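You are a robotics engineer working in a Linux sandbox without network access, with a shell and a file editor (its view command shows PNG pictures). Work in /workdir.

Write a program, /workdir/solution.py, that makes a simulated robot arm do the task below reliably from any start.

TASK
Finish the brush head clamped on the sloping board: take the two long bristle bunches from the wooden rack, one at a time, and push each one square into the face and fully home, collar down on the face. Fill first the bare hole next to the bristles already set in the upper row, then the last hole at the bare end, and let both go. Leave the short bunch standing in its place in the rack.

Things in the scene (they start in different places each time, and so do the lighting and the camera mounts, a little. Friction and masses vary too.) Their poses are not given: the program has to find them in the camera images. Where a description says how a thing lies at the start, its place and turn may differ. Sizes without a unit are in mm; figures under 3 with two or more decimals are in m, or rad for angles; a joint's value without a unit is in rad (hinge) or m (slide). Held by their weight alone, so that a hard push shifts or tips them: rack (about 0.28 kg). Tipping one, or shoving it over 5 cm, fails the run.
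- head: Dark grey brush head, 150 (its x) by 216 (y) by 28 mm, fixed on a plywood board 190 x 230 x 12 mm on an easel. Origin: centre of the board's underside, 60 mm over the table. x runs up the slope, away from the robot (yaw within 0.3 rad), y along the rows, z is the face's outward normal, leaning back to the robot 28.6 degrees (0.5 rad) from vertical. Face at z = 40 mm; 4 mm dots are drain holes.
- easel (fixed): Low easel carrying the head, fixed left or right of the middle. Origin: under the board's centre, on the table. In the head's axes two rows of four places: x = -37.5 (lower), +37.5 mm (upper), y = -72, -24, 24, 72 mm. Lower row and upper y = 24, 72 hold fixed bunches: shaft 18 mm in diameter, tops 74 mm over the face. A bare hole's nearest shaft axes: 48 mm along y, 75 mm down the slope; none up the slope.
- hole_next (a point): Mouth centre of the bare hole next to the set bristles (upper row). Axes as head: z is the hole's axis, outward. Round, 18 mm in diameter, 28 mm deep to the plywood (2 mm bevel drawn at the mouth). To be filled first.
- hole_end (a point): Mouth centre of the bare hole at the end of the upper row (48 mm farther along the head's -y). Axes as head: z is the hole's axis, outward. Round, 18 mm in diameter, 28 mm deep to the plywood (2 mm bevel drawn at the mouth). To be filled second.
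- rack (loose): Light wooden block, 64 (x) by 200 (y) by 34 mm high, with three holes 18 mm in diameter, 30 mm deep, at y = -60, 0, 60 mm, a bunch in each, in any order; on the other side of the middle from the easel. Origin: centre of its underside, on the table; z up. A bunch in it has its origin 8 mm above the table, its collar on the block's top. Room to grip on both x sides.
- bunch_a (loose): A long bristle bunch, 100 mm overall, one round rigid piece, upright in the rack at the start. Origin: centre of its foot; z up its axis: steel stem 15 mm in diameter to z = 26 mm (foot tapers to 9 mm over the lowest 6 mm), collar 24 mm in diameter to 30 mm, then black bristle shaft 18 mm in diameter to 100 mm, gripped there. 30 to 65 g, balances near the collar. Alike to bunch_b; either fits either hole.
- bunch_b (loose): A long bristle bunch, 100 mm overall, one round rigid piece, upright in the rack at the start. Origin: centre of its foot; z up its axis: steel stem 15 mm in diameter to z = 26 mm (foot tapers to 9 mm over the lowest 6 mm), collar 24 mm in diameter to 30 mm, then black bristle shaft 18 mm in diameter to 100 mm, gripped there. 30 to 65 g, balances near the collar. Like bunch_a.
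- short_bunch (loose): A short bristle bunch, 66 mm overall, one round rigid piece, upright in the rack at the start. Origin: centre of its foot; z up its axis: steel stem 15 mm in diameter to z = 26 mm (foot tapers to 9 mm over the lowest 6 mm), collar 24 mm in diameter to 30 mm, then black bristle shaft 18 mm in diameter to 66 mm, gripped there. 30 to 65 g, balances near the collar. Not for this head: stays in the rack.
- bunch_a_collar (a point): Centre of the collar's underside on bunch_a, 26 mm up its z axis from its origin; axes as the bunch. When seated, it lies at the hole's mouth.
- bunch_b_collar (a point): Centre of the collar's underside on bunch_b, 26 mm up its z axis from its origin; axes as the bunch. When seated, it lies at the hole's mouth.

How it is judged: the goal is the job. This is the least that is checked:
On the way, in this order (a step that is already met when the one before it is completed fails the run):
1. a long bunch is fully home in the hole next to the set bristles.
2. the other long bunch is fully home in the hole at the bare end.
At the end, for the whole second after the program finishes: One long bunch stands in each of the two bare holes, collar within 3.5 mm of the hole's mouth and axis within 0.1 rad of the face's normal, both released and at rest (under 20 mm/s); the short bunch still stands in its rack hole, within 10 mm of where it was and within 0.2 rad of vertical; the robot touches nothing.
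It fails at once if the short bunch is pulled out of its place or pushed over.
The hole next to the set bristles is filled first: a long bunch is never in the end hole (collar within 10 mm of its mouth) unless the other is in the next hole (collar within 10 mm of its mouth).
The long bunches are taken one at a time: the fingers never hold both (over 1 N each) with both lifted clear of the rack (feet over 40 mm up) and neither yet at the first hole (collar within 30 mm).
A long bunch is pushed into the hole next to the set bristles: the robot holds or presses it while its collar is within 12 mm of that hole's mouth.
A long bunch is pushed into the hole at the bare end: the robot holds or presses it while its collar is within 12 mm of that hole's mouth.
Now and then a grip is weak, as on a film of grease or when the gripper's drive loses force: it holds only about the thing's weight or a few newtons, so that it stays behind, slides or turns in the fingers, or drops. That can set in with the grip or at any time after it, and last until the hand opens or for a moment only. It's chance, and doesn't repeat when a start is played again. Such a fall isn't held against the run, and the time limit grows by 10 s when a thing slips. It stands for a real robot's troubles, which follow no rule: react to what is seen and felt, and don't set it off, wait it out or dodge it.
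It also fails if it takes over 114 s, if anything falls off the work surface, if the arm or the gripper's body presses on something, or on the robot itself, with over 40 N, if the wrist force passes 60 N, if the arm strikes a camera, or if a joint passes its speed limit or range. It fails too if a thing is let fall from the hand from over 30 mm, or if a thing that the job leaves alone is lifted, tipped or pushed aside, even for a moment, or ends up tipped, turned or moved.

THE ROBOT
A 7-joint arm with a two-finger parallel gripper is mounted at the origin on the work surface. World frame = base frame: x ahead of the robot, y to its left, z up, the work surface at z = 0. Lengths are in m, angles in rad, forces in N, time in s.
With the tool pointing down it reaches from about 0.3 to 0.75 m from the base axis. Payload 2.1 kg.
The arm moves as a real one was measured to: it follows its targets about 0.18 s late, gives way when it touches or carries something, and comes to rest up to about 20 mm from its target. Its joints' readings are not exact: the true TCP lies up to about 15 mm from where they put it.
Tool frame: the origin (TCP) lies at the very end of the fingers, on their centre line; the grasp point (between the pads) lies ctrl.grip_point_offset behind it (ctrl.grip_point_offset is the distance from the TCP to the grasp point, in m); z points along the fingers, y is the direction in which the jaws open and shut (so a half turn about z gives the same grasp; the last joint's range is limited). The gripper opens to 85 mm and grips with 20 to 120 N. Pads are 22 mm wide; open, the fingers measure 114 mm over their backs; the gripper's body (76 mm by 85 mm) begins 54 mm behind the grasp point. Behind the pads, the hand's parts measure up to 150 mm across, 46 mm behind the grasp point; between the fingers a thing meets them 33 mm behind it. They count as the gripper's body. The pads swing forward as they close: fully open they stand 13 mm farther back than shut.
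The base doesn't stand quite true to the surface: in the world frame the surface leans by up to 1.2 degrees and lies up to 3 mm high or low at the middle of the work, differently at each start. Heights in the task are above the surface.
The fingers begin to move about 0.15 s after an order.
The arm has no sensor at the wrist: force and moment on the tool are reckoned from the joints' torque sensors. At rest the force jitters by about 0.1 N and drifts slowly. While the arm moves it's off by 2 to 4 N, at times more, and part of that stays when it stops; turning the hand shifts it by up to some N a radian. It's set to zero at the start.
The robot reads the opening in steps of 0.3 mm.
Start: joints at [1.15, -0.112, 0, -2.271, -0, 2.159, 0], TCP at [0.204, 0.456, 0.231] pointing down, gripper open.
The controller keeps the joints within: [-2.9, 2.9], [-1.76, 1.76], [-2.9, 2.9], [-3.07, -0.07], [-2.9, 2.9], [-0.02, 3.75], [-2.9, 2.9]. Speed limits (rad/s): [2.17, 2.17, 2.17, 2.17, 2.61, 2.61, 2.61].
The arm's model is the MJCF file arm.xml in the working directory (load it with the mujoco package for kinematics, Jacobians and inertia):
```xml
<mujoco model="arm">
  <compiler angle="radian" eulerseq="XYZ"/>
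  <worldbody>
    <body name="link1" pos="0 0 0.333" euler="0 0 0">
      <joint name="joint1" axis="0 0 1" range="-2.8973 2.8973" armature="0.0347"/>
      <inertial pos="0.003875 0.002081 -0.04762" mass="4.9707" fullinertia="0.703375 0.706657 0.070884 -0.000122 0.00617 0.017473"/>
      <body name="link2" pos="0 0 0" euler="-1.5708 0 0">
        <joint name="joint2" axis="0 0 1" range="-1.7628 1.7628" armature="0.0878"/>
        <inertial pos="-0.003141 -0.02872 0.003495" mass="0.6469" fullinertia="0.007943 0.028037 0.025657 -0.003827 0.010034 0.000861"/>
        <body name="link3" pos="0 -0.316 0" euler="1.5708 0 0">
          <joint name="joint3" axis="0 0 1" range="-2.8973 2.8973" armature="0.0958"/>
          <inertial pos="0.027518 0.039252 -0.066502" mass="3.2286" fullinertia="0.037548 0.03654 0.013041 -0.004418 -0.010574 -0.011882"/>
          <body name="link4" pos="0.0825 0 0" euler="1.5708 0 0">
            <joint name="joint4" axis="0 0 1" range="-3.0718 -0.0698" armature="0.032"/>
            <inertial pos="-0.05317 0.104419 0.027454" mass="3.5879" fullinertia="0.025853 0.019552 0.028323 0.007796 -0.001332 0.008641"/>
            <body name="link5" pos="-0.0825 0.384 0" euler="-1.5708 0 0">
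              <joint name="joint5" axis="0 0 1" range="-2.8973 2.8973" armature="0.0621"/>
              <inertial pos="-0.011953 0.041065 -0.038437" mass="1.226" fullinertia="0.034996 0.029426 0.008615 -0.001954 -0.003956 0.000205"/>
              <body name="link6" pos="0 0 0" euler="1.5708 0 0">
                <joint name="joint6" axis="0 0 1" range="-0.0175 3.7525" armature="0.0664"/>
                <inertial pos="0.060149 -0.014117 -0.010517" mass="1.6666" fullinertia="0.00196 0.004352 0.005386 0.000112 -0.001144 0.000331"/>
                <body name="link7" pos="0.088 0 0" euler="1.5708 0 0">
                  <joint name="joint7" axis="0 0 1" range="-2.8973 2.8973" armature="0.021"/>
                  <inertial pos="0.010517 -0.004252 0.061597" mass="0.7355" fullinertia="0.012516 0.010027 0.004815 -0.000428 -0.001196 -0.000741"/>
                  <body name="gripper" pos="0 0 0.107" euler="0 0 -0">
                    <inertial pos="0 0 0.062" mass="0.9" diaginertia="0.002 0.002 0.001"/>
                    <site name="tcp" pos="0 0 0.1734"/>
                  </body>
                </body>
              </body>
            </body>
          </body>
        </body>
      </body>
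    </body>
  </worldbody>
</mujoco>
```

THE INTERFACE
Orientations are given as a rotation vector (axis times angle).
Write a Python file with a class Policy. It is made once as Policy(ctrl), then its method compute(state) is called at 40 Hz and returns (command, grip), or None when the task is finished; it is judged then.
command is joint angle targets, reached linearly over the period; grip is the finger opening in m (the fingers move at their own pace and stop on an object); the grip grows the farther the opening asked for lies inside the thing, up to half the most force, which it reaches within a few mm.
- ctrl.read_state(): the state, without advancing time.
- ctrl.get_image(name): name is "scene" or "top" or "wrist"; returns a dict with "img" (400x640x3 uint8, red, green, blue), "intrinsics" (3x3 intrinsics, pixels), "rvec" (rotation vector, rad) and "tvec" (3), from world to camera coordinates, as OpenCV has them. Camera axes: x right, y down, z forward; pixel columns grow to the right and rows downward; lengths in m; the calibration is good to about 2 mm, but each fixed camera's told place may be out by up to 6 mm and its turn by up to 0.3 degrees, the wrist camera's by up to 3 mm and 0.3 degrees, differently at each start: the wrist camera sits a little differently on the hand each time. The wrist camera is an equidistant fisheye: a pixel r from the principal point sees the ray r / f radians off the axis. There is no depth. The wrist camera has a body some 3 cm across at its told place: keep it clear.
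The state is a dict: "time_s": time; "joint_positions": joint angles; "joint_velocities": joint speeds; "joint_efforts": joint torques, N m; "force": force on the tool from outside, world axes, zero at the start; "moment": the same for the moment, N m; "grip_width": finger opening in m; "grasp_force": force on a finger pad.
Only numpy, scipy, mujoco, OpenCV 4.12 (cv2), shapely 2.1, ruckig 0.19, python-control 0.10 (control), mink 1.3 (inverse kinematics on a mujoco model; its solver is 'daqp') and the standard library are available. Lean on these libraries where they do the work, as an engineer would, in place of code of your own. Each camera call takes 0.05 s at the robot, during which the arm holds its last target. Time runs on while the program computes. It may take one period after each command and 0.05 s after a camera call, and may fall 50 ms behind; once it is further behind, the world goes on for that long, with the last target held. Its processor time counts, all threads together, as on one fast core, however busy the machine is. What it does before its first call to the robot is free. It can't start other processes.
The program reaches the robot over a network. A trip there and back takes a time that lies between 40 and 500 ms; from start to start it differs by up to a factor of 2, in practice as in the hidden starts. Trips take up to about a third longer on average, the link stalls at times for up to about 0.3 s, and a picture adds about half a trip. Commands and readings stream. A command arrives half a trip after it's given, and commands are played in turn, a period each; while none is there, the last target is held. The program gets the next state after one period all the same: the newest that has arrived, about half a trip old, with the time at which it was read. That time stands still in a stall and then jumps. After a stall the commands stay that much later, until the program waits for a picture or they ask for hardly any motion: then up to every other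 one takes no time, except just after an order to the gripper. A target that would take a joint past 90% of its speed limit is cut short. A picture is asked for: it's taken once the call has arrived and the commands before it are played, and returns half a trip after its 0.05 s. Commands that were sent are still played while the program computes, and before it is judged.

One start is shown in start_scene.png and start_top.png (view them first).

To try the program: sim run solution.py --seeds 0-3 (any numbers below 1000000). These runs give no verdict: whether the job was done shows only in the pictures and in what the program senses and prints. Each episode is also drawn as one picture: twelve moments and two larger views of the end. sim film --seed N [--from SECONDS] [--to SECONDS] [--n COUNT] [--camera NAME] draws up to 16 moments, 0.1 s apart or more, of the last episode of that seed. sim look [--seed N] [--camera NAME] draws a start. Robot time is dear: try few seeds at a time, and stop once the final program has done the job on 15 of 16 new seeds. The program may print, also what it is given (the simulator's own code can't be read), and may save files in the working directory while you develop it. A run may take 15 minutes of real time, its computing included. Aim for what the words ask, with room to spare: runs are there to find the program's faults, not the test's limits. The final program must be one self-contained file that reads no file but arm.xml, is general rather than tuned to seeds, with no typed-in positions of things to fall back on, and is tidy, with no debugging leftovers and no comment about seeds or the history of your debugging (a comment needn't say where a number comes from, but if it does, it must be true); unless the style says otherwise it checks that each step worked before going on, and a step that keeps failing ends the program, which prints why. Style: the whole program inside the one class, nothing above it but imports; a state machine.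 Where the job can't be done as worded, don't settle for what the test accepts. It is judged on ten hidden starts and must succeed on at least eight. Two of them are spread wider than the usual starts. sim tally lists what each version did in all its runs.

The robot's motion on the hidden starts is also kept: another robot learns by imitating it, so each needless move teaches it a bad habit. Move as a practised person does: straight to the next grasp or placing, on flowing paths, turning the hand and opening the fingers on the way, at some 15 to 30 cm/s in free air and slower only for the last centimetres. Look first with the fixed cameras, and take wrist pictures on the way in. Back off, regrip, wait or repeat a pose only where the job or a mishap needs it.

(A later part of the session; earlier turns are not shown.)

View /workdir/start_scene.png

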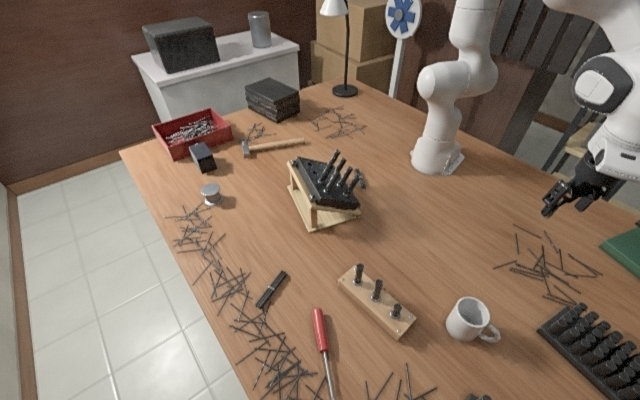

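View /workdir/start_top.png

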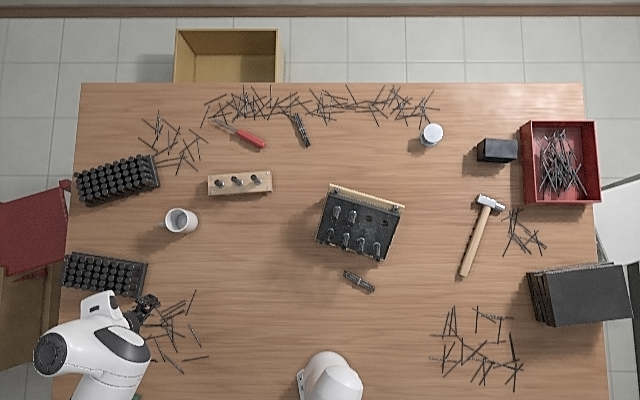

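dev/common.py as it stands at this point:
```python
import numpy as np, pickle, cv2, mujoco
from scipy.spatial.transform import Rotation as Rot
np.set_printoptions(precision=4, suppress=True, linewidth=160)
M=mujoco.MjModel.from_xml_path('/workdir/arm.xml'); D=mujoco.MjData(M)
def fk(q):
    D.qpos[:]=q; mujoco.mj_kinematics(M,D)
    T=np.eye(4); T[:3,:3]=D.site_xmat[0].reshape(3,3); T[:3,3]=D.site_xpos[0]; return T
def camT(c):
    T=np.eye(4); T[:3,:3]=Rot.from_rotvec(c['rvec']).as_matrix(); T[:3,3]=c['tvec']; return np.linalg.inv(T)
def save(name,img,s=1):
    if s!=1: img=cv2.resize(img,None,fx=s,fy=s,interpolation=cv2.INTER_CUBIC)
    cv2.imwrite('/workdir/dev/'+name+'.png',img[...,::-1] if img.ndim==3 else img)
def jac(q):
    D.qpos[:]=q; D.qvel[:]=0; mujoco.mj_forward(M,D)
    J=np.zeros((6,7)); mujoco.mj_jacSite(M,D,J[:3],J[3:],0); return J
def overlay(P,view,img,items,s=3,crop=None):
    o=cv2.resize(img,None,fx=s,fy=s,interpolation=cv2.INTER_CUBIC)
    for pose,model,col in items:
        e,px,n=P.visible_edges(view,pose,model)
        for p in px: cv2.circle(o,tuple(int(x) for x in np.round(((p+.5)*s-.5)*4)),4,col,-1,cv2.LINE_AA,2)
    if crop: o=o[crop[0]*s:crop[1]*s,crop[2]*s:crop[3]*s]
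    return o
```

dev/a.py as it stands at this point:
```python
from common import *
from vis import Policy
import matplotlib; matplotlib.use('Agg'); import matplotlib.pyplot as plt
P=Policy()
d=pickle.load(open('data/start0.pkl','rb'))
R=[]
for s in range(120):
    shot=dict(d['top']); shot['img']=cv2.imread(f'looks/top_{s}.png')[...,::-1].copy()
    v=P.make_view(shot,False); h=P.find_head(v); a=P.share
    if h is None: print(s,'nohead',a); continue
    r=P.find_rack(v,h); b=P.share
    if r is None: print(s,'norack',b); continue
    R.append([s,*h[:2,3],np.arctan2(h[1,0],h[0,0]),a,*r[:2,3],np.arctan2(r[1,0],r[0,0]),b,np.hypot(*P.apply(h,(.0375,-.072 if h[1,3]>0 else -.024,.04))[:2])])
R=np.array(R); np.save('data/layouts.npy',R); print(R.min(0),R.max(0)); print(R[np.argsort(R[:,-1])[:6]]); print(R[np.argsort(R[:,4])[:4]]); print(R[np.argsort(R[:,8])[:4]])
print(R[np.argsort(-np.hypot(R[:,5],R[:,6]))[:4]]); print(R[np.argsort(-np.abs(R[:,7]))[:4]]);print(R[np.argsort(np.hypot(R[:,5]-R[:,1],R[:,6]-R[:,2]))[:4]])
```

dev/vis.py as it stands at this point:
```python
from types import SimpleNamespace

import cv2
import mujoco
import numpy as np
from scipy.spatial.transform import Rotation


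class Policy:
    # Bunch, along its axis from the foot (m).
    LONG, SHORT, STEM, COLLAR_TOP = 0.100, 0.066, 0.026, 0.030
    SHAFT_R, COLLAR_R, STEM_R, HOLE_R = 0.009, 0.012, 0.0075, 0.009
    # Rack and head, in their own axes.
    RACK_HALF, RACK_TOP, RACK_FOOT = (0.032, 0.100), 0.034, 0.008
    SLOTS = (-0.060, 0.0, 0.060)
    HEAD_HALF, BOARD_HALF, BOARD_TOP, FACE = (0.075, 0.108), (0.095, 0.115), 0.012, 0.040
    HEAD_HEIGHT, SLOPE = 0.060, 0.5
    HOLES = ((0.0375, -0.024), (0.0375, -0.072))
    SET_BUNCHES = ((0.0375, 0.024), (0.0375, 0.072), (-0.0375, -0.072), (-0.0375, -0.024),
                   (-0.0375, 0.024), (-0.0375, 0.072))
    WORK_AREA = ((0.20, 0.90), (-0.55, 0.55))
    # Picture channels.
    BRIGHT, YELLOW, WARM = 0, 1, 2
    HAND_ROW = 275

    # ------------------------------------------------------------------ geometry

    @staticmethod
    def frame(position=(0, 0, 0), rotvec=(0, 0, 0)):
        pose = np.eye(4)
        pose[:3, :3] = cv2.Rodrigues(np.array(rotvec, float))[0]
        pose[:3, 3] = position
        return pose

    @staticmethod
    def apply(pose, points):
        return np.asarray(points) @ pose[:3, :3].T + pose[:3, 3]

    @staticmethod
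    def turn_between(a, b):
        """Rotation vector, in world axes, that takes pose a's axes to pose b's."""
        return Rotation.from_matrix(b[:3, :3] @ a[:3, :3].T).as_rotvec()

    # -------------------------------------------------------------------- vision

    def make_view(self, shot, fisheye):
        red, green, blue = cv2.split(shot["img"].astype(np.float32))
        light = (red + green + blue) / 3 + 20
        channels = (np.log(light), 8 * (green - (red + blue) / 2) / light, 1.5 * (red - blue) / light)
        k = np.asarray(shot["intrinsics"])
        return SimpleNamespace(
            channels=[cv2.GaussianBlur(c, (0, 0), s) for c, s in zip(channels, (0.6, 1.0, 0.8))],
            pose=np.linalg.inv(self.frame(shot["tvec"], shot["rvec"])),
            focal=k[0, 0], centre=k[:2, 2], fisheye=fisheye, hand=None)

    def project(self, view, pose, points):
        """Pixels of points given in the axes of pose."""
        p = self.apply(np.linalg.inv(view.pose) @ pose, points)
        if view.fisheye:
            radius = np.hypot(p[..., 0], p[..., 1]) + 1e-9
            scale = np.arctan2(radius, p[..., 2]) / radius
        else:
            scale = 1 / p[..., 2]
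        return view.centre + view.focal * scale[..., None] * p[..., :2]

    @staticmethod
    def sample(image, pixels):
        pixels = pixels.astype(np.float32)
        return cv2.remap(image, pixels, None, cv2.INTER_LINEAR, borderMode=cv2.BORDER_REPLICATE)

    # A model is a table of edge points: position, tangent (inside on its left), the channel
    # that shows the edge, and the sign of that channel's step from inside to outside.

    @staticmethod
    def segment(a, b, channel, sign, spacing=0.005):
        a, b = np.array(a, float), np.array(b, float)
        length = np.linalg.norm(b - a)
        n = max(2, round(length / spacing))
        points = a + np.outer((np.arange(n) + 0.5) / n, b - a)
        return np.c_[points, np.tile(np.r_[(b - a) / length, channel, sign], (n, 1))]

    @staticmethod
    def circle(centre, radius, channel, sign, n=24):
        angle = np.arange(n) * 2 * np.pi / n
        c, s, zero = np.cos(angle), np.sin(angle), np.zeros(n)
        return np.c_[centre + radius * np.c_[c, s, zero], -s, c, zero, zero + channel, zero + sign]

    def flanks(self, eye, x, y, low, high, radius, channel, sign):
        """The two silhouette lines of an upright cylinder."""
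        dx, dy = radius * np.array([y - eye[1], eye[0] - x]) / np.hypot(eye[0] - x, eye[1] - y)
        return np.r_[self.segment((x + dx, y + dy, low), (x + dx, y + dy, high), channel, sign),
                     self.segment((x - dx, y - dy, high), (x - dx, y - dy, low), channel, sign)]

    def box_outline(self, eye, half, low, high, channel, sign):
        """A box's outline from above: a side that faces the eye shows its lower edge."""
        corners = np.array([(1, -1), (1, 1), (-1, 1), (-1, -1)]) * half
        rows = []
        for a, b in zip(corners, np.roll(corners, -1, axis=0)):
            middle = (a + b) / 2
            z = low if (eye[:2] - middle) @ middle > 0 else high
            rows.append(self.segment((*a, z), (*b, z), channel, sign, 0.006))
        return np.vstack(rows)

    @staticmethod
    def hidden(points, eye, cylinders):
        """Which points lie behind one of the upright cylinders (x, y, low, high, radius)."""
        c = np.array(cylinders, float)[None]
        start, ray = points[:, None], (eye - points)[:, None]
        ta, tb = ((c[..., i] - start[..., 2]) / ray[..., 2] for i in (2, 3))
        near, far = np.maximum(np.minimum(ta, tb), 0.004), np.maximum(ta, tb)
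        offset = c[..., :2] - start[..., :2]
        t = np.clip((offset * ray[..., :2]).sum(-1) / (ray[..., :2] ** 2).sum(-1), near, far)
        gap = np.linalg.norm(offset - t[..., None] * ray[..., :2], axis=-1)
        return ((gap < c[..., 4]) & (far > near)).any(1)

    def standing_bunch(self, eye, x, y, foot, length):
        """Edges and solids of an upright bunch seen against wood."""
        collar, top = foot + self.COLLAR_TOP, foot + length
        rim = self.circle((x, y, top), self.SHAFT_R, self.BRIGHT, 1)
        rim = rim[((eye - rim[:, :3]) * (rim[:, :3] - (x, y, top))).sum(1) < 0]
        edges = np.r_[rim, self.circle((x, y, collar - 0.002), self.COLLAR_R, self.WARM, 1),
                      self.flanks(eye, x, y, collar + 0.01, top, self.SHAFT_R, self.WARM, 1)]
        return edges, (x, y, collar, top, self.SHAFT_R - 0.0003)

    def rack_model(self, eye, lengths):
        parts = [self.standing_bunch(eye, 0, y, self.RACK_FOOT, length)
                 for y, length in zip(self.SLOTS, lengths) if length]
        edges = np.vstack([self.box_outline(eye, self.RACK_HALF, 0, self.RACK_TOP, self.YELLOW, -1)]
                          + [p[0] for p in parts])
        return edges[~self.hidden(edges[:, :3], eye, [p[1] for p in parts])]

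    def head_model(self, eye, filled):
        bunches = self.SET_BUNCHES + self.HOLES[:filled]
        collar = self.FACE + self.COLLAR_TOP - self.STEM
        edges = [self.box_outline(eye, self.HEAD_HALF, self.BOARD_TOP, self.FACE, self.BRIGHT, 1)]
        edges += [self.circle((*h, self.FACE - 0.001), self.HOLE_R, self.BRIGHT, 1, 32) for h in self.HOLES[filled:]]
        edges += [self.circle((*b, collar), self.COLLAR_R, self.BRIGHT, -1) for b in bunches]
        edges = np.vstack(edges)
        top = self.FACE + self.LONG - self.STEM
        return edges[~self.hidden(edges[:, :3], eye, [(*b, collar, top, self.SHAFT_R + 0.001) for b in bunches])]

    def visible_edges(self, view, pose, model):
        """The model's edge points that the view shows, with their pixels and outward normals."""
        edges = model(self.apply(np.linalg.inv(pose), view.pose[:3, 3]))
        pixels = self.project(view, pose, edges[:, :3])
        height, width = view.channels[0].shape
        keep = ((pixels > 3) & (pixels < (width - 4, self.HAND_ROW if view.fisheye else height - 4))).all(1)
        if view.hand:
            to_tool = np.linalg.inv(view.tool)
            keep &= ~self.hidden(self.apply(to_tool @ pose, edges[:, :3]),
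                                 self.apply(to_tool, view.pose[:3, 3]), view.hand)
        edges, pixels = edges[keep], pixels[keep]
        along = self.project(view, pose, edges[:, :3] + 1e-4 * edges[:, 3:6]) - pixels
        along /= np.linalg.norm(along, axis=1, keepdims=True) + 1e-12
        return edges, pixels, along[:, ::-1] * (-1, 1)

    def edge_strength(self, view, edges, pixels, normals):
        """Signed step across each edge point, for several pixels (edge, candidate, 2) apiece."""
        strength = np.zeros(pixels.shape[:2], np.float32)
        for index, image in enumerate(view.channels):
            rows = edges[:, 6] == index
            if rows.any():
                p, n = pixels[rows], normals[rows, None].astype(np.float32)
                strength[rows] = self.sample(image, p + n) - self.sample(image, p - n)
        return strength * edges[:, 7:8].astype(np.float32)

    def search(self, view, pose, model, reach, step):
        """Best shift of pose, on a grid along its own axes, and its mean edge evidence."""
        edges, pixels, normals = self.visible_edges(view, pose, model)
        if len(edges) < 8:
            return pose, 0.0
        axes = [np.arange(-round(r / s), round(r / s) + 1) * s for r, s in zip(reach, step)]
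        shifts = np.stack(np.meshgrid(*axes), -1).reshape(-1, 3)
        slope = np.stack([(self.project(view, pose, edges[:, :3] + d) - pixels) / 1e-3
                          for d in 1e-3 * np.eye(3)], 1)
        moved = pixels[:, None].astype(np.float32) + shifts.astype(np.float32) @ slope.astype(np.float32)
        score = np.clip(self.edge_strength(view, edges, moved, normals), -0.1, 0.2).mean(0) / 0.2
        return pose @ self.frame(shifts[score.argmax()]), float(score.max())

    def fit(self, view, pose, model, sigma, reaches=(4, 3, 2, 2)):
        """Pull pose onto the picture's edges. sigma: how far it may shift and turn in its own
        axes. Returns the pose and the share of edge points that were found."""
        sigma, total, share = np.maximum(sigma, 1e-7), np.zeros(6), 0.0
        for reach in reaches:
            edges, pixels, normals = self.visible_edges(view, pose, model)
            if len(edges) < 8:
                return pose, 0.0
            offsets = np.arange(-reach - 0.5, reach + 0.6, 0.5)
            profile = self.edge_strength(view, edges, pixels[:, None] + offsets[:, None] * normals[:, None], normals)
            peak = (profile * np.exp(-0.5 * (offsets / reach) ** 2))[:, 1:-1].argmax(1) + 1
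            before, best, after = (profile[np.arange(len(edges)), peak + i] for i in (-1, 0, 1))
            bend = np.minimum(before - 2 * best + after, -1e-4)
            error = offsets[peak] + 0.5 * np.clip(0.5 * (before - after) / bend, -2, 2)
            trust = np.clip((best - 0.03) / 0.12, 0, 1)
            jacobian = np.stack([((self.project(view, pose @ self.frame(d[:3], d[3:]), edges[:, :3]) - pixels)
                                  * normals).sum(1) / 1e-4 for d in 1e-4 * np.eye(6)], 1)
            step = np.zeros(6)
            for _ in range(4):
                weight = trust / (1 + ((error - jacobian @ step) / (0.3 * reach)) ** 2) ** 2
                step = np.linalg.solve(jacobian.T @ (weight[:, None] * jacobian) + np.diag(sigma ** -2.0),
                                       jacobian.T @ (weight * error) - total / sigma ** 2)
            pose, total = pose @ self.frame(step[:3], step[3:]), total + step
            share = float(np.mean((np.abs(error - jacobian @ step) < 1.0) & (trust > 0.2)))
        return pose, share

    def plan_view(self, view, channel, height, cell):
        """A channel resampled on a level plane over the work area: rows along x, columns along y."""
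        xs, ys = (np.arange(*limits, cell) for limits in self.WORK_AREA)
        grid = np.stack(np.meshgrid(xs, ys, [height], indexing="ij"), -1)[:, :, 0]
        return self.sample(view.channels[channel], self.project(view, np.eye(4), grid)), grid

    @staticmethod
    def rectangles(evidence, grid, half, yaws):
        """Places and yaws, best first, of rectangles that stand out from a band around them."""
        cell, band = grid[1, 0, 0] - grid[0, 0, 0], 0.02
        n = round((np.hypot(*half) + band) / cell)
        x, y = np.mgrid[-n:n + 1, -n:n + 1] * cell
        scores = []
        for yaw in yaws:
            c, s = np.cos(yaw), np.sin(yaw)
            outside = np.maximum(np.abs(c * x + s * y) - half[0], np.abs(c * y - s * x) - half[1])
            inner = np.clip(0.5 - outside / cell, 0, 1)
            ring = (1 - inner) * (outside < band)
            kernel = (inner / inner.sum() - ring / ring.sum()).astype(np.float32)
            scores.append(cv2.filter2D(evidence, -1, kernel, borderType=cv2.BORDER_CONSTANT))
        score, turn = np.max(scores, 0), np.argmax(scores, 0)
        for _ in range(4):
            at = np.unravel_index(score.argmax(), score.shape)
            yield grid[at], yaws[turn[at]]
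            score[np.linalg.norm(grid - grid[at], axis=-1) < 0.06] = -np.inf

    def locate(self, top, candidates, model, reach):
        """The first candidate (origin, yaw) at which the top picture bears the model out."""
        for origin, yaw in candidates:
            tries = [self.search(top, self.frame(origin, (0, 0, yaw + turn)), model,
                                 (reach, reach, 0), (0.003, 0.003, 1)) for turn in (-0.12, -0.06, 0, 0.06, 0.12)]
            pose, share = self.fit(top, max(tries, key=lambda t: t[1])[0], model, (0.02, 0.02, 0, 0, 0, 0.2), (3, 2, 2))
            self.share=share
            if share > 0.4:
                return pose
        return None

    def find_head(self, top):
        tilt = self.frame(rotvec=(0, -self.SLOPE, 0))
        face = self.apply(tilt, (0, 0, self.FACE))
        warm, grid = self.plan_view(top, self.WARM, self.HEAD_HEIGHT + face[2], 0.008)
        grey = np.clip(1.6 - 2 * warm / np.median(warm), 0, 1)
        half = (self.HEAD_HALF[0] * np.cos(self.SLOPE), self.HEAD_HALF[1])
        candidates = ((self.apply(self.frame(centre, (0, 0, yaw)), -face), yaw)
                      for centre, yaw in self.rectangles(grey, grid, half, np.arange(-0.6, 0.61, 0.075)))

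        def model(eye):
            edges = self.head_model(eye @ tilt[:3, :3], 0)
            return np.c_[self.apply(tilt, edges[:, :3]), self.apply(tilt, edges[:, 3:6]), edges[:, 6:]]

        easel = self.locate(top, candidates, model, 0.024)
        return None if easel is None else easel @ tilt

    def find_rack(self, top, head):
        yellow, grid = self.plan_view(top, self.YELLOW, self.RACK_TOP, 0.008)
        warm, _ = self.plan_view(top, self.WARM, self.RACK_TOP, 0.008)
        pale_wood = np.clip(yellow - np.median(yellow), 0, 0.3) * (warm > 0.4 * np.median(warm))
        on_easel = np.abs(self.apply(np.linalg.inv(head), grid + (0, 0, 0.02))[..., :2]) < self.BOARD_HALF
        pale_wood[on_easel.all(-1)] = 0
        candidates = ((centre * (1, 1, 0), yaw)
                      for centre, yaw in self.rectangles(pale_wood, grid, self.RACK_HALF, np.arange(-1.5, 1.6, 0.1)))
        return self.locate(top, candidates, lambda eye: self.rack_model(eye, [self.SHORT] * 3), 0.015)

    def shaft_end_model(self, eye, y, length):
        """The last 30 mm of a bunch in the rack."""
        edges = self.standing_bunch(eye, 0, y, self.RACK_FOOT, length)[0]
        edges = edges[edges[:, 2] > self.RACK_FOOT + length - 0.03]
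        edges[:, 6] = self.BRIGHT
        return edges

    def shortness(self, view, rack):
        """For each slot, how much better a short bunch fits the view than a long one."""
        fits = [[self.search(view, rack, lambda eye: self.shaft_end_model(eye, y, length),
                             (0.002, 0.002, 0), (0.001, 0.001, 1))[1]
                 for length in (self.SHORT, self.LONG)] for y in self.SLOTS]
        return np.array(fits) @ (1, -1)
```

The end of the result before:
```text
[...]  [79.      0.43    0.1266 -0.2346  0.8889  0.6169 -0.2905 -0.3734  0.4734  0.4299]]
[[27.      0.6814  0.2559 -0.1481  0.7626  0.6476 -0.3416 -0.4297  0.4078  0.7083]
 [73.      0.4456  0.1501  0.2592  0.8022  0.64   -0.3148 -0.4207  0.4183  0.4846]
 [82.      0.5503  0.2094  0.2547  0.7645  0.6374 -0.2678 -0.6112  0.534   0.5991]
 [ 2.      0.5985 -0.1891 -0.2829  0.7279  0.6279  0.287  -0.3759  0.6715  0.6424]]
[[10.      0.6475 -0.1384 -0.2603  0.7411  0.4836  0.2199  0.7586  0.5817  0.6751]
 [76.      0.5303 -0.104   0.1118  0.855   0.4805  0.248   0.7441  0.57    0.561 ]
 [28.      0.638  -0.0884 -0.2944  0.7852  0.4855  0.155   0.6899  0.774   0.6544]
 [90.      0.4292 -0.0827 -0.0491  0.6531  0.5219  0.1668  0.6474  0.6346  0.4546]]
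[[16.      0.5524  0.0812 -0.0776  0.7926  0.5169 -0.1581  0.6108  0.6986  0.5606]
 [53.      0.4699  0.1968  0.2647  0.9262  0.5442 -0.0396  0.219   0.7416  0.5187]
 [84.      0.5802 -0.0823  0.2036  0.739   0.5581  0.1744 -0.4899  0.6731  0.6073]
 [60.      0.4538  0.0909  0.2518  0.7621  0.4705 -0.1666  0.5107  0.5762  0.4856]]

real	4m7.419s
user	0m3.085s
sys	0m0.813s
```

```bash
cd /workdir/dev; cat > a.py <<'E'
from common import *
from vis import Policy
P=Policy()
d=pickle.load(open('data/start0.pkl','rb'))
outs=[]
for s in (81,27,65,22):
    shot=dict(d['top']); shot['img']=cv2.imread(f'looks/top_{s}.png')[...,::-1].copy()
    v=P.make_view(shot,False); h=P.find_head(v); r=P.find_rack(v,h)
    it=[(h,lambda e:P.head_model(e,0),(0,255,0))]+([(r,lambda e:P.rack_model(e,[.066]*3),(0,0,255))] if r is not None else [])
    outs.append(overlay(P,v,shot['img'],it,3,(120,280,160,480)))
save('m',np.vstack([np.hstack(outs[:2]),np.hstack(outs[2:])]))
E
OMP_NUM_THREADS=1 python a.py
```

View /workdir/dev/m.png

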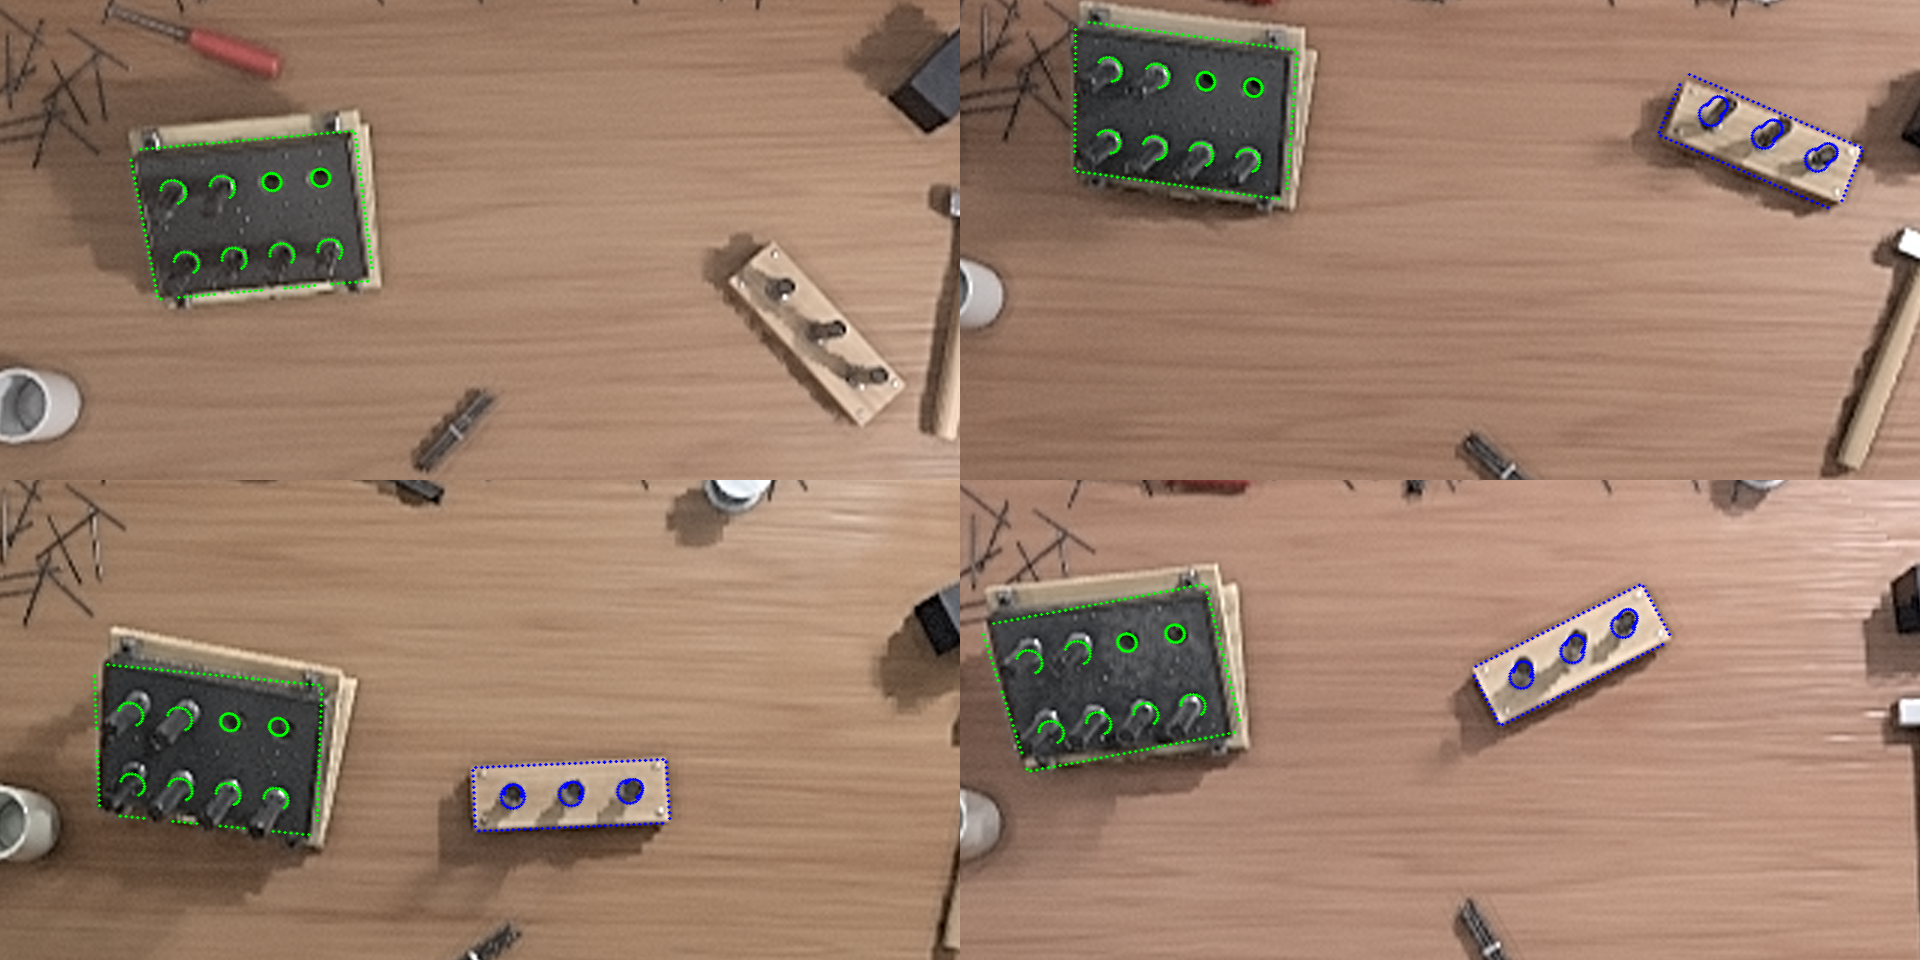

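```bash
cd /workdir/dev; python - <<'E'
s=open('vis.py').read()
s=s.replace('''import cv2
import mujoco
import numpy as np
''','''import cv2
import mink
import mujoco
import numpy as np
from scipy.ndimage import convolve1d
''')
a=s.index('    def locate'); b=s.index('    def find_head')
s=s[:a]+'''    def locate(self, top, candidates, model, reach):
        """The candidate (origin, yaw) at which the top picture best bears the model out."""
        best, best_share = None, 0.25
        for origin, yaw in candidates:
            tries = [self.search(top, self.frame(origin, (0, 0, yaw + turn)), model,
                                 (reach, reach, 0), (0.003, 0.003, 1)) for turn in (-0.12, -0.06, 0, 0.06, 0.12)]
            pose = max(tries, key=lambda t: t[1])[0]
            pose, share = self.fit(top, pose, model, (0.02, 0.02, 0, 0, 0, 0.2), (3, 2, 2))
            if share > best_share:
                best, best_share = pose, share
            if share > 0.5:
                break
        return best

'''+s[b:]
a=s.index('    def rack_model'); b=s.index('    def head_model')
s=s[:a]+'''    def rack_model(self, eye, lengths):
        parts = [self.standing_bunch(eye, 0, y, self.RACK_FOOT, length)
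                 for y, length in zip(self.SLOTS, lengths) if length]
        edges = np.vstack([self.box_outline(eye, self.RACK_HALF, 0, self.RACK_TOP, self.YELLOW, -1),
                           self.box_outline(eye, self.RACK_HALF, self.RACK_TOP, self.RACK_TOP, self.BRIGHT, -1)]
                          + [p[0] for p in parts])
        return edges[~self.hidden(edges[:, :3], eye, [p[1] for p in parts])]

'''+s[b:]
s=s.replace('''    HAND_ROW = 275
''','''    HAND_ROW = 275
    # Hand: tool axes in the axes of what it faces, pad size, openings, depth of the grip.
    FACING = np.array([[0, 1, 0, 0], [1, 0, 0, 0], [0, 0, -1, 0], [0, 0, 0, 1.0]])
    PAD_HALF, OPEN, GRIP_DEPTH = 0.011, 0.046, 0.042
    # Arm: gains of its impedance controller (joint space, and Cartesian at the flange), joint
    # friction and the weight at the hand that its gravity compensation leaves out.
    JOINT_STIFFNESS = np.array([40, 30, 50, 25, 35, 25, 10.0])
    JOINT_DAMPING = np.array([4, 6, 5, 5, 3, 2, 1.0])
    FLANGE_STIFFNESS = np.array([400, 400, 400, 15, 15, 15.0])
    FLANGE_DAMPING = np.array([37, 37, 37, 2, 2, 2.0])
    FRICTION = np.array([0.70, 1.00, 0.45, 1.00, 0.75, 0.58, 0.52])
    HAND_WEIGHT = 3.0
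    # Motion.
    PERIOD, BLEND = 0.025, 0.45
    FAST, NEAR, SLOW, JOINT_SPEED = 0.28, 0.12, 0.05, 1.2
    PUSH = 8.0

    def __init__(self, ctrl):
        self.ctrl = ctrl
        self.model = mujoco.MjModel.from_xml_path("arm.xml")
        self.data = mujoco.MjData(self.model)
        self.model.jnt_range[:] += (0.08, -0.08)
        self.posture = mink.Configuration(self.model)
        self.limits = [mink.ConfigurationLimit(self.model)]
        self.tool_task = mink.FrameTask("tcp", "site", 1.0, (0.25, 0.25, 0.02))
        self.posture_task = mink.PostureTask(self.model, 1.0)
        self.states = {name: getattr(self, name) for name in (
            "survey", "reach", "grasp", "carry", "aim", "insert", "release", "inspect")}
        self.state, self.steps = "survey", None
        self.reading = self.reference = self.command = self.mount = None
        self.opening = self.OPEN
        self.friction, self.bias, self.direction = self.FRICTION.copy(), np.zeros(7), np.zeros(7)
        self.press = np.zeros(3)
        self.head = self.rack = self.lengths = self.slot = self.bunch = self.in_hand = None
        self.mount_error = np.eye(4)
        self.filled = 0
        self.tries = {}

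    def compute(self, state):
        self.reading = state
        while self.state != "end":
            self.steps = self.steps or self.states[self.state]()
            try:
                next(self.steps)
                return self.command, self.opening
            except StopIteration as finished:
                self.state, self.steps = finished.value, None
        return None

    def give_up(self, reason):
        print(f"Stopped: {reason}.")
        return "end"

    def retry(self, state, reason, limit=3):
        """Go to state after a failed check, unless that check has failed too often."""
        self.tries[reason] = self.tries.get(reason, 0) + 1
        if self.tries[reason] > limit:
            return self.give_up(reason)
        print(f"Trying again: {reason}.")
        return state

    # -------------------------------------------------------------------- states

    def survey(self):
        """Find the head, the rack and the short bunch with the fixed cameras."""
        self.reference = self.command = np.array(self.reading["joint_positions"])
        top = self.make_view(self.ctrl.get_image("top"), False)
        self.head = self.find_head(top)
        self.rack = None if self.head is None else self.find_rack(top, self.head)
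        if self.rack is None:
            yield
            return self.retry("survey", "the head or the rack is not to be seen")
        scene = self.make_view(self.ctrl.get_image("scene"), False)
        seen, _ = self.search(scene, self.rack, lambda eye: self.rack_model(eye, [self.SHORT] * 3),
                              (0.024, 0.024, 0), (0.002, 0.002, 1))
        self.short_evidence = self.shortness(top, self.rack) + self.shortness(scene, seen)
        self.lengths = [self.SHORT if i == self.short_evidence.argmax() else self.LONG for i in range(3)]
        self.route = []
        return "reach"

    def reach(self):
        """Go over the long bunch that is nearest the head and measure it with the wrist camera."""
        places = [self.rack @ self.frame((0, y, self.RACK_FOOT)) for y in self.SLOTS]
        self.slot = min((i for i in range(3) if self.lengths[i] == self.LONG),
                        key=lambda i: np.linalg.norm(places[i][:3, 3] - self.head[:3, 3]))
        over, look = (self.hand_over(places[self.slot], self.LONG + h) for h in (0.085, 0.04))
        q_look = self.choose_posture(look, self.hand_over(places[self.slot], self.LONG - self.GRIP_DEPTH))
        yield from self.follow(self.route + [(self.solve(over, q_look), self.FAST), (q_look, 0.2)])
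        self.route = []
        view = self.wrist_view()
        if not self.filled:
            self.calibrate(view)
        rack, share = self.track(view, self.rack, lambda eye: self.rack_model(eye, self.lengths))
        if share < 0.35:
            return self.retry("reach", "the wrist camera does not find the rack")
        if not self.filled:
            self.head[:3, 3] += rack[:3, 3] - self.rack[:3, 3]
        self.rack = rack
        self.short_evidence = self.shortness(view, rack)
        self.bunch, share = self.fit(view, rack @ self.frame((0, self.SLOTS[self.slot], self.RACK_FOOT)),
                                     lambda eye: self.upright_model(eye), (0.001, 0.001, 0, 0, 0, 0), (3, 2))
        return "grasp"

    def grasp(self):
        self.settle()
        grip = self.hand_over(self.bunch, self.LONG - self.GRIP_DEPTH, keep_roll=True)
        yield from self.follow([(grip @ self.frame((0, 0, -self.GRIP_DEPTH - 0.005)), self.NEAR), (grip, 0.1)])
        self.opening = 0.0
        yield from self.wait(2.0, lambda: self.reading["grasp_force"] > 10)
        if not self.holding():
            return self.give_up("no grip")
        self.settle()
        self.in_hand = np.linalg.inv(self.tool_pose(self.reference)) @ self.bunch
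        self.in_hand[1, 3] = 0
        self.lengths[self.slot] = None
        return "carry"

    def carry(self):
        tool = self.tool_pose(self.reference)
        hole = self.hole()
        foot = self.in_hand[2, 3]
        look = self.hand_over(hole, foot + 0.045)
        q_look = self.choose_posture(look, self.hand_over(hole, foot - self.STEM))
        over = self.frame((0, 0, 0.06)) @ self.tool_pose(q_look)
        yield from self.follow([(tool @ self.frame((0, 0, -0.04)), 0.1), (tool @ self.frame((0, 0, -0.16)), self.FAST),
                                (self.solve(over, q_look), self.FAST), (q_look, 0.15)], self.holding)
        return "aim"

    def aim(self):
        view = self.wrist_view()
        if not self.holding():
            return self.give_up("dropped")
        view.hand.append((*self.in_hand[:2, 3], -0.04, self.in_hand[2, 3], self.COLLAR_R + 0.002))
        head, share = self.track(view, self.head, lambda eye: self.head_model(eye, self.filled))
        if share < 0.35:
            return self.retry("aim", "the wrist camera does not find the head")
        self.head = head
        return "insert"
        yield

    def insert(self):
        self.settle()
        hole = self.hole()
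        seat = self.placing(hole @ self.frame((0, 0, -self.STEM)))
        entry = self.frame(hole[:3, 2] * (self.STEM + 0.012)) @ seat
        yield from self.follow([(entry, 0.08), (seat, self.SLOW)])
        yield from self.lean(-self.PUSH * hole[:3, 2], 0.3)
        yield from self.wait(0.1)
        view = self.wrist_view()
        gap = (self.tool_pose(self.reading["joint_positions"])[:3, 3] - seat[:3, 3]) @ hole[:3, :3]
        print("gap", gap, self.reading["force"] @ hole[:3, :3])
        if gap[2] > 0.015:
            return self.give_up("missed")
        return "release"

    def release(self):
        self.opening = self.OPEN - 0.006
        self.reference = np.array(self.reading["joint_positions"])
        self.direction[:] = 0
        yield from self.lean(np.zeros(3), 0.3)
        self.filled += 1
        tool = self.tool_pose(self.reference)
        self.route = [(tool @ self.frame((0, 0, -self.GRIP_DEPTH - 0.03)), 0.15)]
        self.tries.clear()
        return "inspect" if self.filled == 2 else "reach"

    def inspect(self):
        yield from self.follow(self.route)
        view = self.wrist_view()
        return "end"

    # ------------------------------------------------------------- poses and senses

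    def hole(self):
        return self.head @ self.frame((*self.HOLES[self.filled], self.FACE))

    def hand_over(self, place, height, keep_roll=False):
        """Tool pose on the z axis of place and facing it, jaws along its x or as they are now."""
        pose = place @ self.frame((0, 0, height)) @ self.FACING
        if keep_roll:
            roll = self.turn_between(pose, self.tool_pose(self.reference)) @ pose[:3, 2]
            pose = pose @ self.frame(rotvec=(0, 0, roll))
        return pose

    def placing(self, place):
        """Tool pose, turned least from the present one, that puts the held bunch at place."""
        tool = self.tool_pose(self.reference)
        axis = tool[:3, :3] @ self.in_hand[:3, 2]
        tool[:3, :3] = Rotation.align_vectors(place[:3, 2], axis)[0].as_matrix() @ tool[:3, :3]
        tool[:3, 3] = place[:3, 3] - tool[:3, :3] @ self.in_hand[:3, 3]
        return tool

    def holding(self):
        return 0.012 < self.reading["grip_width"] < 0.027

    def wrist_view(self):
        shot = self.ctrl.get_image("wrist")
        self.reading = self.ctrl.read_state()
        view = self.make_view(shot, True)
        view.tool = view.pose @ np.linalg.inv(self.MOUNT)
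        view.pose = view.tool @ self.mount_error @ self.MOUNT
        half = self.reading["grip_width"] / 2
        view.hand = [(0, side * (half + 0.006), -0.1, 0, 0.016) for side in (1, -1)]
        return view

    MOUNT = np.array([[-0.0005, 0.9637, 0.267, -0.0679], [-1, -0.0005, -0.0001, 0.022], [0, -0.267, 0.9637, -0.1429], [0, 0, 0, 1]])

    def pad_model(self, width):
        """Silhouette edges of the two finger pads, in tool axes."""
        y, x = width / 2, self.PAD_HALF
        tip = np.sqrt(0.057 ** 2 - (y - 0.0055) ** 2) - 0.0567
        lines = [((-x + 0.004, -y, tip), (x - 0.002, -y, tip)), ((x, -y, tip - 0.003), (x, -y, tip - 0.03)),
                 ((x - 0.002, y, tip), (-x + 0.004, y, tip)),
                 ((-x + 0.003, y + 0.001, tip), (-x + 0.003, y + 0.006, tip)),
                 ((-x + 0.003, -y - 0.006, tip), (-x + 0.003, -y - 0.001, tip))]
        return np.vstack([self.segment(a, b, channel, 1, 0.001) for a, b in lines for channel in (self.BRIGHT, self.WARM)])

    def calibrate(self, view):
        """Correct the wrist camera's place on the hand by where it sees the pads."""
        edges = self.pad_model(self.reading["grip_width"])
        bare = SimpleNamespace(**{**vars(view), "hand": None})
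        tool, score = self.search(bare, view.tool, lambda eye: edges, (0.005, 0.005, 0), (0.0005, 0.0005, 1))
        tool, share = self.fit(bare, tool, lambda eye: edges, (0.003, 0.003, 0.001, 0, 0, 0), (2, 2))
        if share > 0.35:
            self.mount_error = np.linalg.inv(tool) @ view.tool @ self.mount_error
            view.pose = view.tool @ self.mount_error @ self.MOUNT

    def track(self, view, pose, model):
        """Find a thing in a wrist picture, within a few centimetres of where it is thought to be."""
        pose, _ = self.search(view, pose, model, (0.03, 0.03, 0.021), (0.003, 0.003, 0.007))
        return self.fit(view, pose, model, (0.02, 0.02, 0.02, 0.015, 0.015, 0.05), (6, 4, 3, 2, 2))

    def upright_model(self, eye):
        edges, solid = self.standing_bunch(eye, 0, 0, 0, self.LONG)
        return edges[~self.hidden(edges[:, :3], eye, [solid])]

    # -------------------------------------------------------------------- motion

    def tool_pose(self, q):
        self.data.qpos[:] = q
        mujoco.mj_kinematics(self.model, self.data)
        pose = self.frame(self.data.site_xpos[0])
        pose[:3, :3] = self.data.site_xmat[0].reshape(3, 3)
        return pose

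    def solve(self, pose, q, rounds=12, stay=0.002):
        """Joint angles for a tool pose, staying near q."""
        self.posture.update(q)
        self.tool_task.set_target(mink.SE3.from_matrix(pose))
        self.posture_task.set_target(q)
        self.posture_task.set_cost(stay * np.array([1, 1, 2, 1, 1, 1, 1]))
        for i in range(rounds):
            damping = 0.02 * 0.3 ** i if rounds > 3 else 1e-6
            step = mink.solve_ik(self.posture, [self.tool_task, self.posture_task], 1.0, "daqp",
                                 damping=damping, limits=self.limits)
            self.posture.integrate_inplace(step * min(1, 0.5 / (np.abs(step).max() + 1e-9)), 1.0)
        return self.posture.q

    def pose_error(self, q, pose):
        reached = self.tool_pose(q)
        return np.linalg.norm(reached[:3, 3] - pose[:3, 3]) + 0.1 * np.linalg.norm(reached[:3, 2] - pose[:3, 2])

    def choose_posture(self, start, end):
        """Joint angles at tool pose start from which the hand goes easily straight to pose end."""
        bearing = np.arctan2(start[1, 3], start[0, 3])
        roll = (bearing - np.arctan2(start[1, 0], start[0, 0]) + np.pi) % (2 * np.pi) - np.pi
        best = (np.inf, None)
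        for wrist in (0, 0.8, -0.8):
            seed = np.array([bearing, 0, 0, -2.3, wrist, 2.5, np.clip(roll - 0.8 * wrist, -2.8, 2.8)])
            q = self.solve(start, seed)
            q_end = self.solve(end, q, 6)
            cost = (300 * (self.pose_error(q, start) + self.pose_error(q_end, end))
                    + np.abs(q_end - q).max() + 0.3 * np.linalg.norm((q - self.reference)[:6]))
            best = min(best, (cost, q), key=lambda b: b[0])
        return best[1]

    def plan(self, legs):
        """Joint targets, one per period, through legs (goal, speed) with the corners rounded. The
        tool goes straight to a goal given as a pose; the joints go straight to joint angles."""
        knots, times = [self.reference], [0.0]
        for goal, speed in legs:
            q, start = knots[-1], self.tool_pose(knots[-1])
            straight = goal.ndim == 2
            end = goal if straight else self.tool_pose(goal)
            shift, turn = end[:3, 3] - start[:3, 3], self.turn_between(start, end)
            n = int(np.linalg.norm(shift) / 0.012 + np.linalg.norm(turn) / 0.1) + 1
            for u in np.arange(1, n + 1) / n:
                if straight:
                    pose = self.frame(start[:3, 3] + u * shift, u * turn) @ self.frame(rotvec=cv2.Rodrigues(start[:3, :3])[0].ravel())
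                    knot = self.solve(pose, knots[-1], 2)
                else:
                    knot = q + u * (goal - q)
                distance = np.linalg.norm((self.tool_pose(knot) - self.tool_pose(knots[-1]))[:3, 3])
                times.append(times[-1] + max(distance / speed, np.abs(knot - knots[-1]).max() / self.JOINT_SPEED, 1e-4))
                knots.append(knot)
        window = np.hanning(round(self.BLEND / self.PERIOD) + 1)
        clock = np.arange(-self.BLEND / 2, times[-1] + self.BLEND / 2 + self.PERIOD, self.PERIOD)
        path = np.stack([np.interp(clock, times, joint) for joint in np.array(knots).T], 1)
        return convolve1d(path, window / window.sum(), axis=0, mode="nearest")

    def follow(self, legs, guard=lambda: True):
        """Move through legs; returns False as soon as guard does."""
        path = self.plan(legs)
        velocity = np.gradient(path, self.PERIOD, axis=0)
        acceleration = np.gradient(velocity, self.PERIOD, axis=0)
        velocity[-1] = acceleration[-1] = 0
        heading = self.direction.copy()
        for k, q in enumerate(path):
            ahead = velocity[min(k + 2, len(path) - 1)]
            heading = np.where(np.abs(ahead) > 0.003, np.sign(ahead), heading)
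            self.direction += np.clip(heading - self.direction, -0.5, 0.5)
            self.drive(q, velocity[k], acceleration[k])
            yield
            if not guard():
                return False
        return True

    def impedance(self, q):
        """The arm's joint stiffness and damping at q, and the Jacobians of flange and tool."""
        self.tool_pose(q)
        mujoco.mj_comPos(self.model, self.data)
        flange, tool = np.zeros((6, 7)), np.zeros((3, 7))
        mujoco.mj_jacBody(self.model, self.data, flange[:3], flange[3:], self.model.body("gripper").id)
        mujoco.mj_jacSite(self.model, self.data, tool, None, 0)
        stiffness = np.diag(self.JOINT_STIFFNESS) + flange.T * self.FLANGE_STIFFNESS @ flange
        damping = np.diag(self.JOINT_DAMPING) + flange.T * self.FLANGE_DAMPING @ flange
        return stiffness, damping, flange, tool

    def drive(self, q, velocity=np.zeros(7), acceleration=np.zeros(7)):
        """Set the target that makes the soft arm pass through q: ahead of q by the torque it needs."""
        stiffness, damping, flange, tool = self.impedance(q)
        inertial = np.zeros(7)
        mujoco.mj_makeM(self.model, self.data)
        mujoco.mj_mulM(self.model, self.data, inertial, acceleration)
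        torque = (inertial + damping @ velocity + self.friction * self.direction + self.bias
                  + self.HAND_WEIGHT * flange[2] + tool.T @ self.press)
        self.reference = q
        self.command = np.clip(q + np.linalg.solve(stiffness, torque), *(self.model.jnt_range + (-0.06, 0.06)).T)

    def settle(self):
        """At rest and touching nothing: learn from how far the arm is from where it was sent."""
        self.reading = self.ctrl.read_state()
        q = np.array(self.reading["joint_positions"])
        missing = self.impedance(q)[0] @ (self.reference - q)
        self.bias += missing
        self.reference = q

    def lean(self, force, duration):
        """Change the force with which the tool presses."""
        start, n = self.press, round(duration / self.PERIOD)
        for k in range(1, n + 1):
            self.press = start + (force - start) * k / n
            self.drive(self.reference)
            yield

    def wait(self, limit, until=lambda: False):
        for _ in range(round(limit / self.PERIOD)):
            if until():
                return
            yield
''')
open('../solution.py','w').write(s)
E
cat > wrap.py <<'E'


import pickle as _pk, time as _tm, os as _os
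_Base = Policy
class _Ctrl:
    def __init__(s, c, p): s.c, s.p = c, p; s.grip_point_offset = c.grip_point_offset
    def read_state(s): return s.c.read_state()
    def get_image(s, n):
        im = s.c.get_image(n); p = s.p
        p._pics.append(dict(name=n, k=len(p._log), shot=im, st=s.c.read_state(), state=p.state,
                            vars={k: __import__('copy').deepcopy(getattr(p, k, None)) for k in ('head','rack','lengths','slot','bunch','in_hand','mount_error','filled','mount')}))
        return im
class Policy(_Base):
    def __init__(s, ctrl):
        s._log, s._pics, s._settles, s._ev = [], [], [], []
        super().__init__(_Ctrl(ctrl, s))
        s._name = '/workdir/dev/data/run_%d.pkl' % (_tm.time() * 1000 % 1e9)
        print('log', s._name)
    def settle(s, *a, **k):
        ref = s.reference.copy(); st = s.ctrl.read_state()
        s._settles.append(dict(k=len(s._log), state=s.state, ref=ref, st=st, cmd=s.command.copy(), dir=s.direction.copy(), bias=s.bias.copy(), fr=s.friction.copy()))
        return super().settle(*a, **k)
    def fit(s, view, pose, model, sigma, *a, **k):
        r = super().fit(view, pose, model, sigma, *a, **k)
        s._ev.append((len(s._pics) - 1, s.state, r[1], r[0]))
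        return r
    def _dump(s):
        _pk.dump(dict(log=s._log, pics=s._pics, settles=s._settles, ev=s._ev), open(s._name, 'wb'))
    def compute(s, st):
        try: r = super().compute(st)
        except Exception:
            s._dump(); raise
        if r is None:
            s._dump()
            out=[]; last=None
            for l in s._log:
                if l[4]!=last: out.append('%s@%.1f'%(l[4],l[0]['time_s'])); last=l[4]
            print(' '.join(out))
        else: s._log.append((st, r[0].copy(), r[1], s.reference.copy(), s.state))
        return r
E
cat > run.sh <<'E'
#!/bin/bash
cd /workdir; cat solution.py dev/wrap.py $2 > dev/logged.py; sim run dev/logged.py --seeds $1 | tee dev/last.txt
python - <<'P'
import re,os
for seed,f in re.findall(r'seed (\d+): .*?log (\S+pkl)',open('/workdir/dev/last.txt').read(),re.S):
    if os.path.exists(f):
        n=0
        while os.path.exists(t:=f'/workdir/dev/data/s{seed}_{n}.pkl'): n+=1
        os.rename(f,t); print('->',os.path.basename(t))
P
E
chmod +x run.sh
cat > kin.py <<'E'
from common import *
import sys,os,time; os.chdir('/workdir'); sys.path.insert(0,'/workdir')
from solution import Policy
P=Policy(None)
L=np.load('dev/data/layouts.npy')
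extra=[(.40,.08,0),(.39,-.07,.3),(.40,.08,-.3),(.69,-.36,.3),(.69,.36,-.3),(.4,-.36,.3),(.4,.36,-.3)]
out=[]
for x,y,yaw in [tuple(l[1:4]) for l in L]+extra:
  for f in (0,1):
    P.head=P.frame((x,y,.06),(0,0,yaw))@P.frame(rotvec=(0,-.5,0)); P.filled=f
    P.reference=np.array([-np.sign(y)*.35,.2,0,-2,0,2.2,-1.57-np.sign(y)*.35])
    h=P.hole(); look=P.hand_over(h,.103); seat=P.hand_over(h,.032)
    t=time.process_time(); q=P.choose_posture(look,seat); dt=time.process_time()-t
    P.reference=q; seat=P.hand_over(h,.032,True); entry=P.hand_over(h,.07,True)
    path=P.plan([(entry,.08),(seat,.05)])
    e=[]
    for a in path:
        T=np.linalg.inv(h)@P.tool_pose(a); foot=P.apply(T,(0,0,.058))
        if foot[2]<.003: e.append((np.hypot(*foot[:2])*1e3,np.hypot(*T[:2,2])))
    roll=P.turn_between(look,P.tool_pose(path[-1]))@look[:3,2]
    out.append([x,y,yaw,P.pose_error(q,look)*1e3,*np.max(e,0),np.abs(path[-1]-q).max(),roll,dt,*q])
out=np.array(out); np.set_printoptions(precision=3,linewidth=200)
print('look err, foot err, tilt, travel, roll')
for c in (3,4,5,6,7): print(out[np.argsort(-np.abs(out[:,c]))[:5]])
print(np.median(out,0))
E
OMP_NUM_THREADS=1 python kin.py
```

```text
look err, foot err, tilt, travel, roll
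[[ 0.4    0.08  -0.3   14.476 10.889  0.032  0.578 -0.018  0.005 -0.783 -1.683  1.186 -2.992  1.343  1.845 -1.914]
 [ 0.4    0.08   0.     9.478 18.224  0.051  0.648  0.002  0.005 -0.999 -1.683  1.144 -2.992  1.518  1.71  -2.423]
 [ 0.4    0.08   0.     5.807  3.842  0.012  0.49   0.002  0.005 -0.804 -1.683  1.186 -2.992  1.5    1.788 -2.239]
 [ 0.4   -0.36   0.3    3.278  0.071  0.     0.216  0.016  0.005 -2.349  0.52   1.41  -2.198 -0.053  2.432 -2.817]
 [ 0.4   -0.36   0.3    0.93   0.228  0.002  0.338  0.565  0.005 -0.756 -0.024 -0.221 -2.32   0.67   2.33  -2.817]]
[[ 0.4    0.08   0.     9.478 18.224  0.051  0.648  0.002  0.005 -0.999 -1.683  1.144 -2.992  1.518  1.71  -2.423]
 [ 0.4    0.08  -0.3   14.476 10.889  0.032  0.578 -0.018  0.005 -0.783 -1.683  1.186 -2.992  1.343  1.845 -1.914]
 [ 0.4    0.08   0.     5.807  3.842  0.012  0.49   0.002  0.005 -0.804 -1.683  1.186 -2.992  1.5    1.788 -2.239]
 [ 0.424 -0.282  0.12   0.506  1.931  0.005  1.08   0.178  0.009 -0.077 -0.156 -0.768 -2.465  0.571  2.568 -2.817]
 [ 0.483 -0.248  0.179  0.305  1.19   0.005  0.305  0.316  0.005 -0.246 -0.16  -0.391 -2.516  0.642  2.631 -2.817]]
[[ 0.4    0.08   0.     9.478 18.224  0.051  0.648  0.002  0.005 -0.999 -1.683  1.144 -2.992  1.518  1.71  -2.423]
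 [ 0.4    0.08  -0.3   14.476 10.889  0.032  0.578 -0.018  0.005 -0.783 -1.683  1.186 -2.992  1.343  1.845 -1.914]
 [ 0.4    0.08   0.     5.807  3.842  0.012  0.49   0.002  0.005 -0.804 -1.683  1.186 -2.992  1.5    1.788 -2.239]
 [ 0.424 -0.282  0.12   0.506  1.931  0.005  1.08   0.178  0.009 -0.077 -0.156 -0.768 -2.465  0.571  2.568 -2.817]
 [ 0.483 -0.248  0.179  0.305  1.19   0.005  0.305  0.316  0.005 -0.246 -0.16  -0.391 -2.516  0.642  2.631 -2.817]]
[[ 0.442 -0.178  0.049  0.03   0.563  0.001  1.099  0.028  0.005 -0.558 -0.315 -0.057 -2.699  0.7    2.694 -2.817]
 [ 0.424 -0.282  0.12   0.506  1.931  0.005  1.08   0.178  0.009 -0.077 -0.156 -0.768 -2.465  0.571  2.568 -2.817]
 [ 0.471 -0.228  0.037  0.011  0.776  0.003  0.971  0.151  0.005 -0.581 -0.247  0.006 -2.637  0.725  2.711 -2.799]
 [ 0.424 -0.282  0.12   0.253  0.321  0.001  0.936  0.077  0.008 -0.193 -0.275 -0.592 -2.603  0.503  2.636 -2.817]
 [ 0.417 -0.181  0.074  0.07   0.371  0.001  0.877  0.033  0.008 -0.49  -0.372 -0.184 -2.744  0.625  2.676 -2.817]]
[[ 0.4   -0.36   0.3    0.93   0.228  0.002  0.338  0.565  0.005 -0.756 -0.024 -0.221 -2.32   0.67   2.33  -2.817]
 [ 0.483 -0.248  0.179  0.305  1.19   0.005  0.305  0.316  0.005 -0.246 -0.16  -0.391 -2.516  0.642  2.631 -2.817]
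 [ 0.467 -0.296  0.067  0.281  0.32   0.004  0.242  0.271  0.012 -0.43  -0.13  -0.289 -2.491  0.675  2.632 -2.817]
 [ 0.483 -0.248  0.179  0.495  0.642  0.003  0.508  0.27   0.005 -0.536 -0.042 -0.177 -2.38   0.708  2.547 -2.817]
 [ 0.524 -0.25   0.283  0.495  0.576  0.002  0.474  0.253  0.005 -0.526 -0.019 -0.092 -2.352  0.712  2.535 -2.817]]
[ 0.538  0.061 -0.046  0.021  0.104  0.     0.248  0.     0.008 -0.067 -0.116 -0.001 -2.526  0.065  2.796 -1.603]
```

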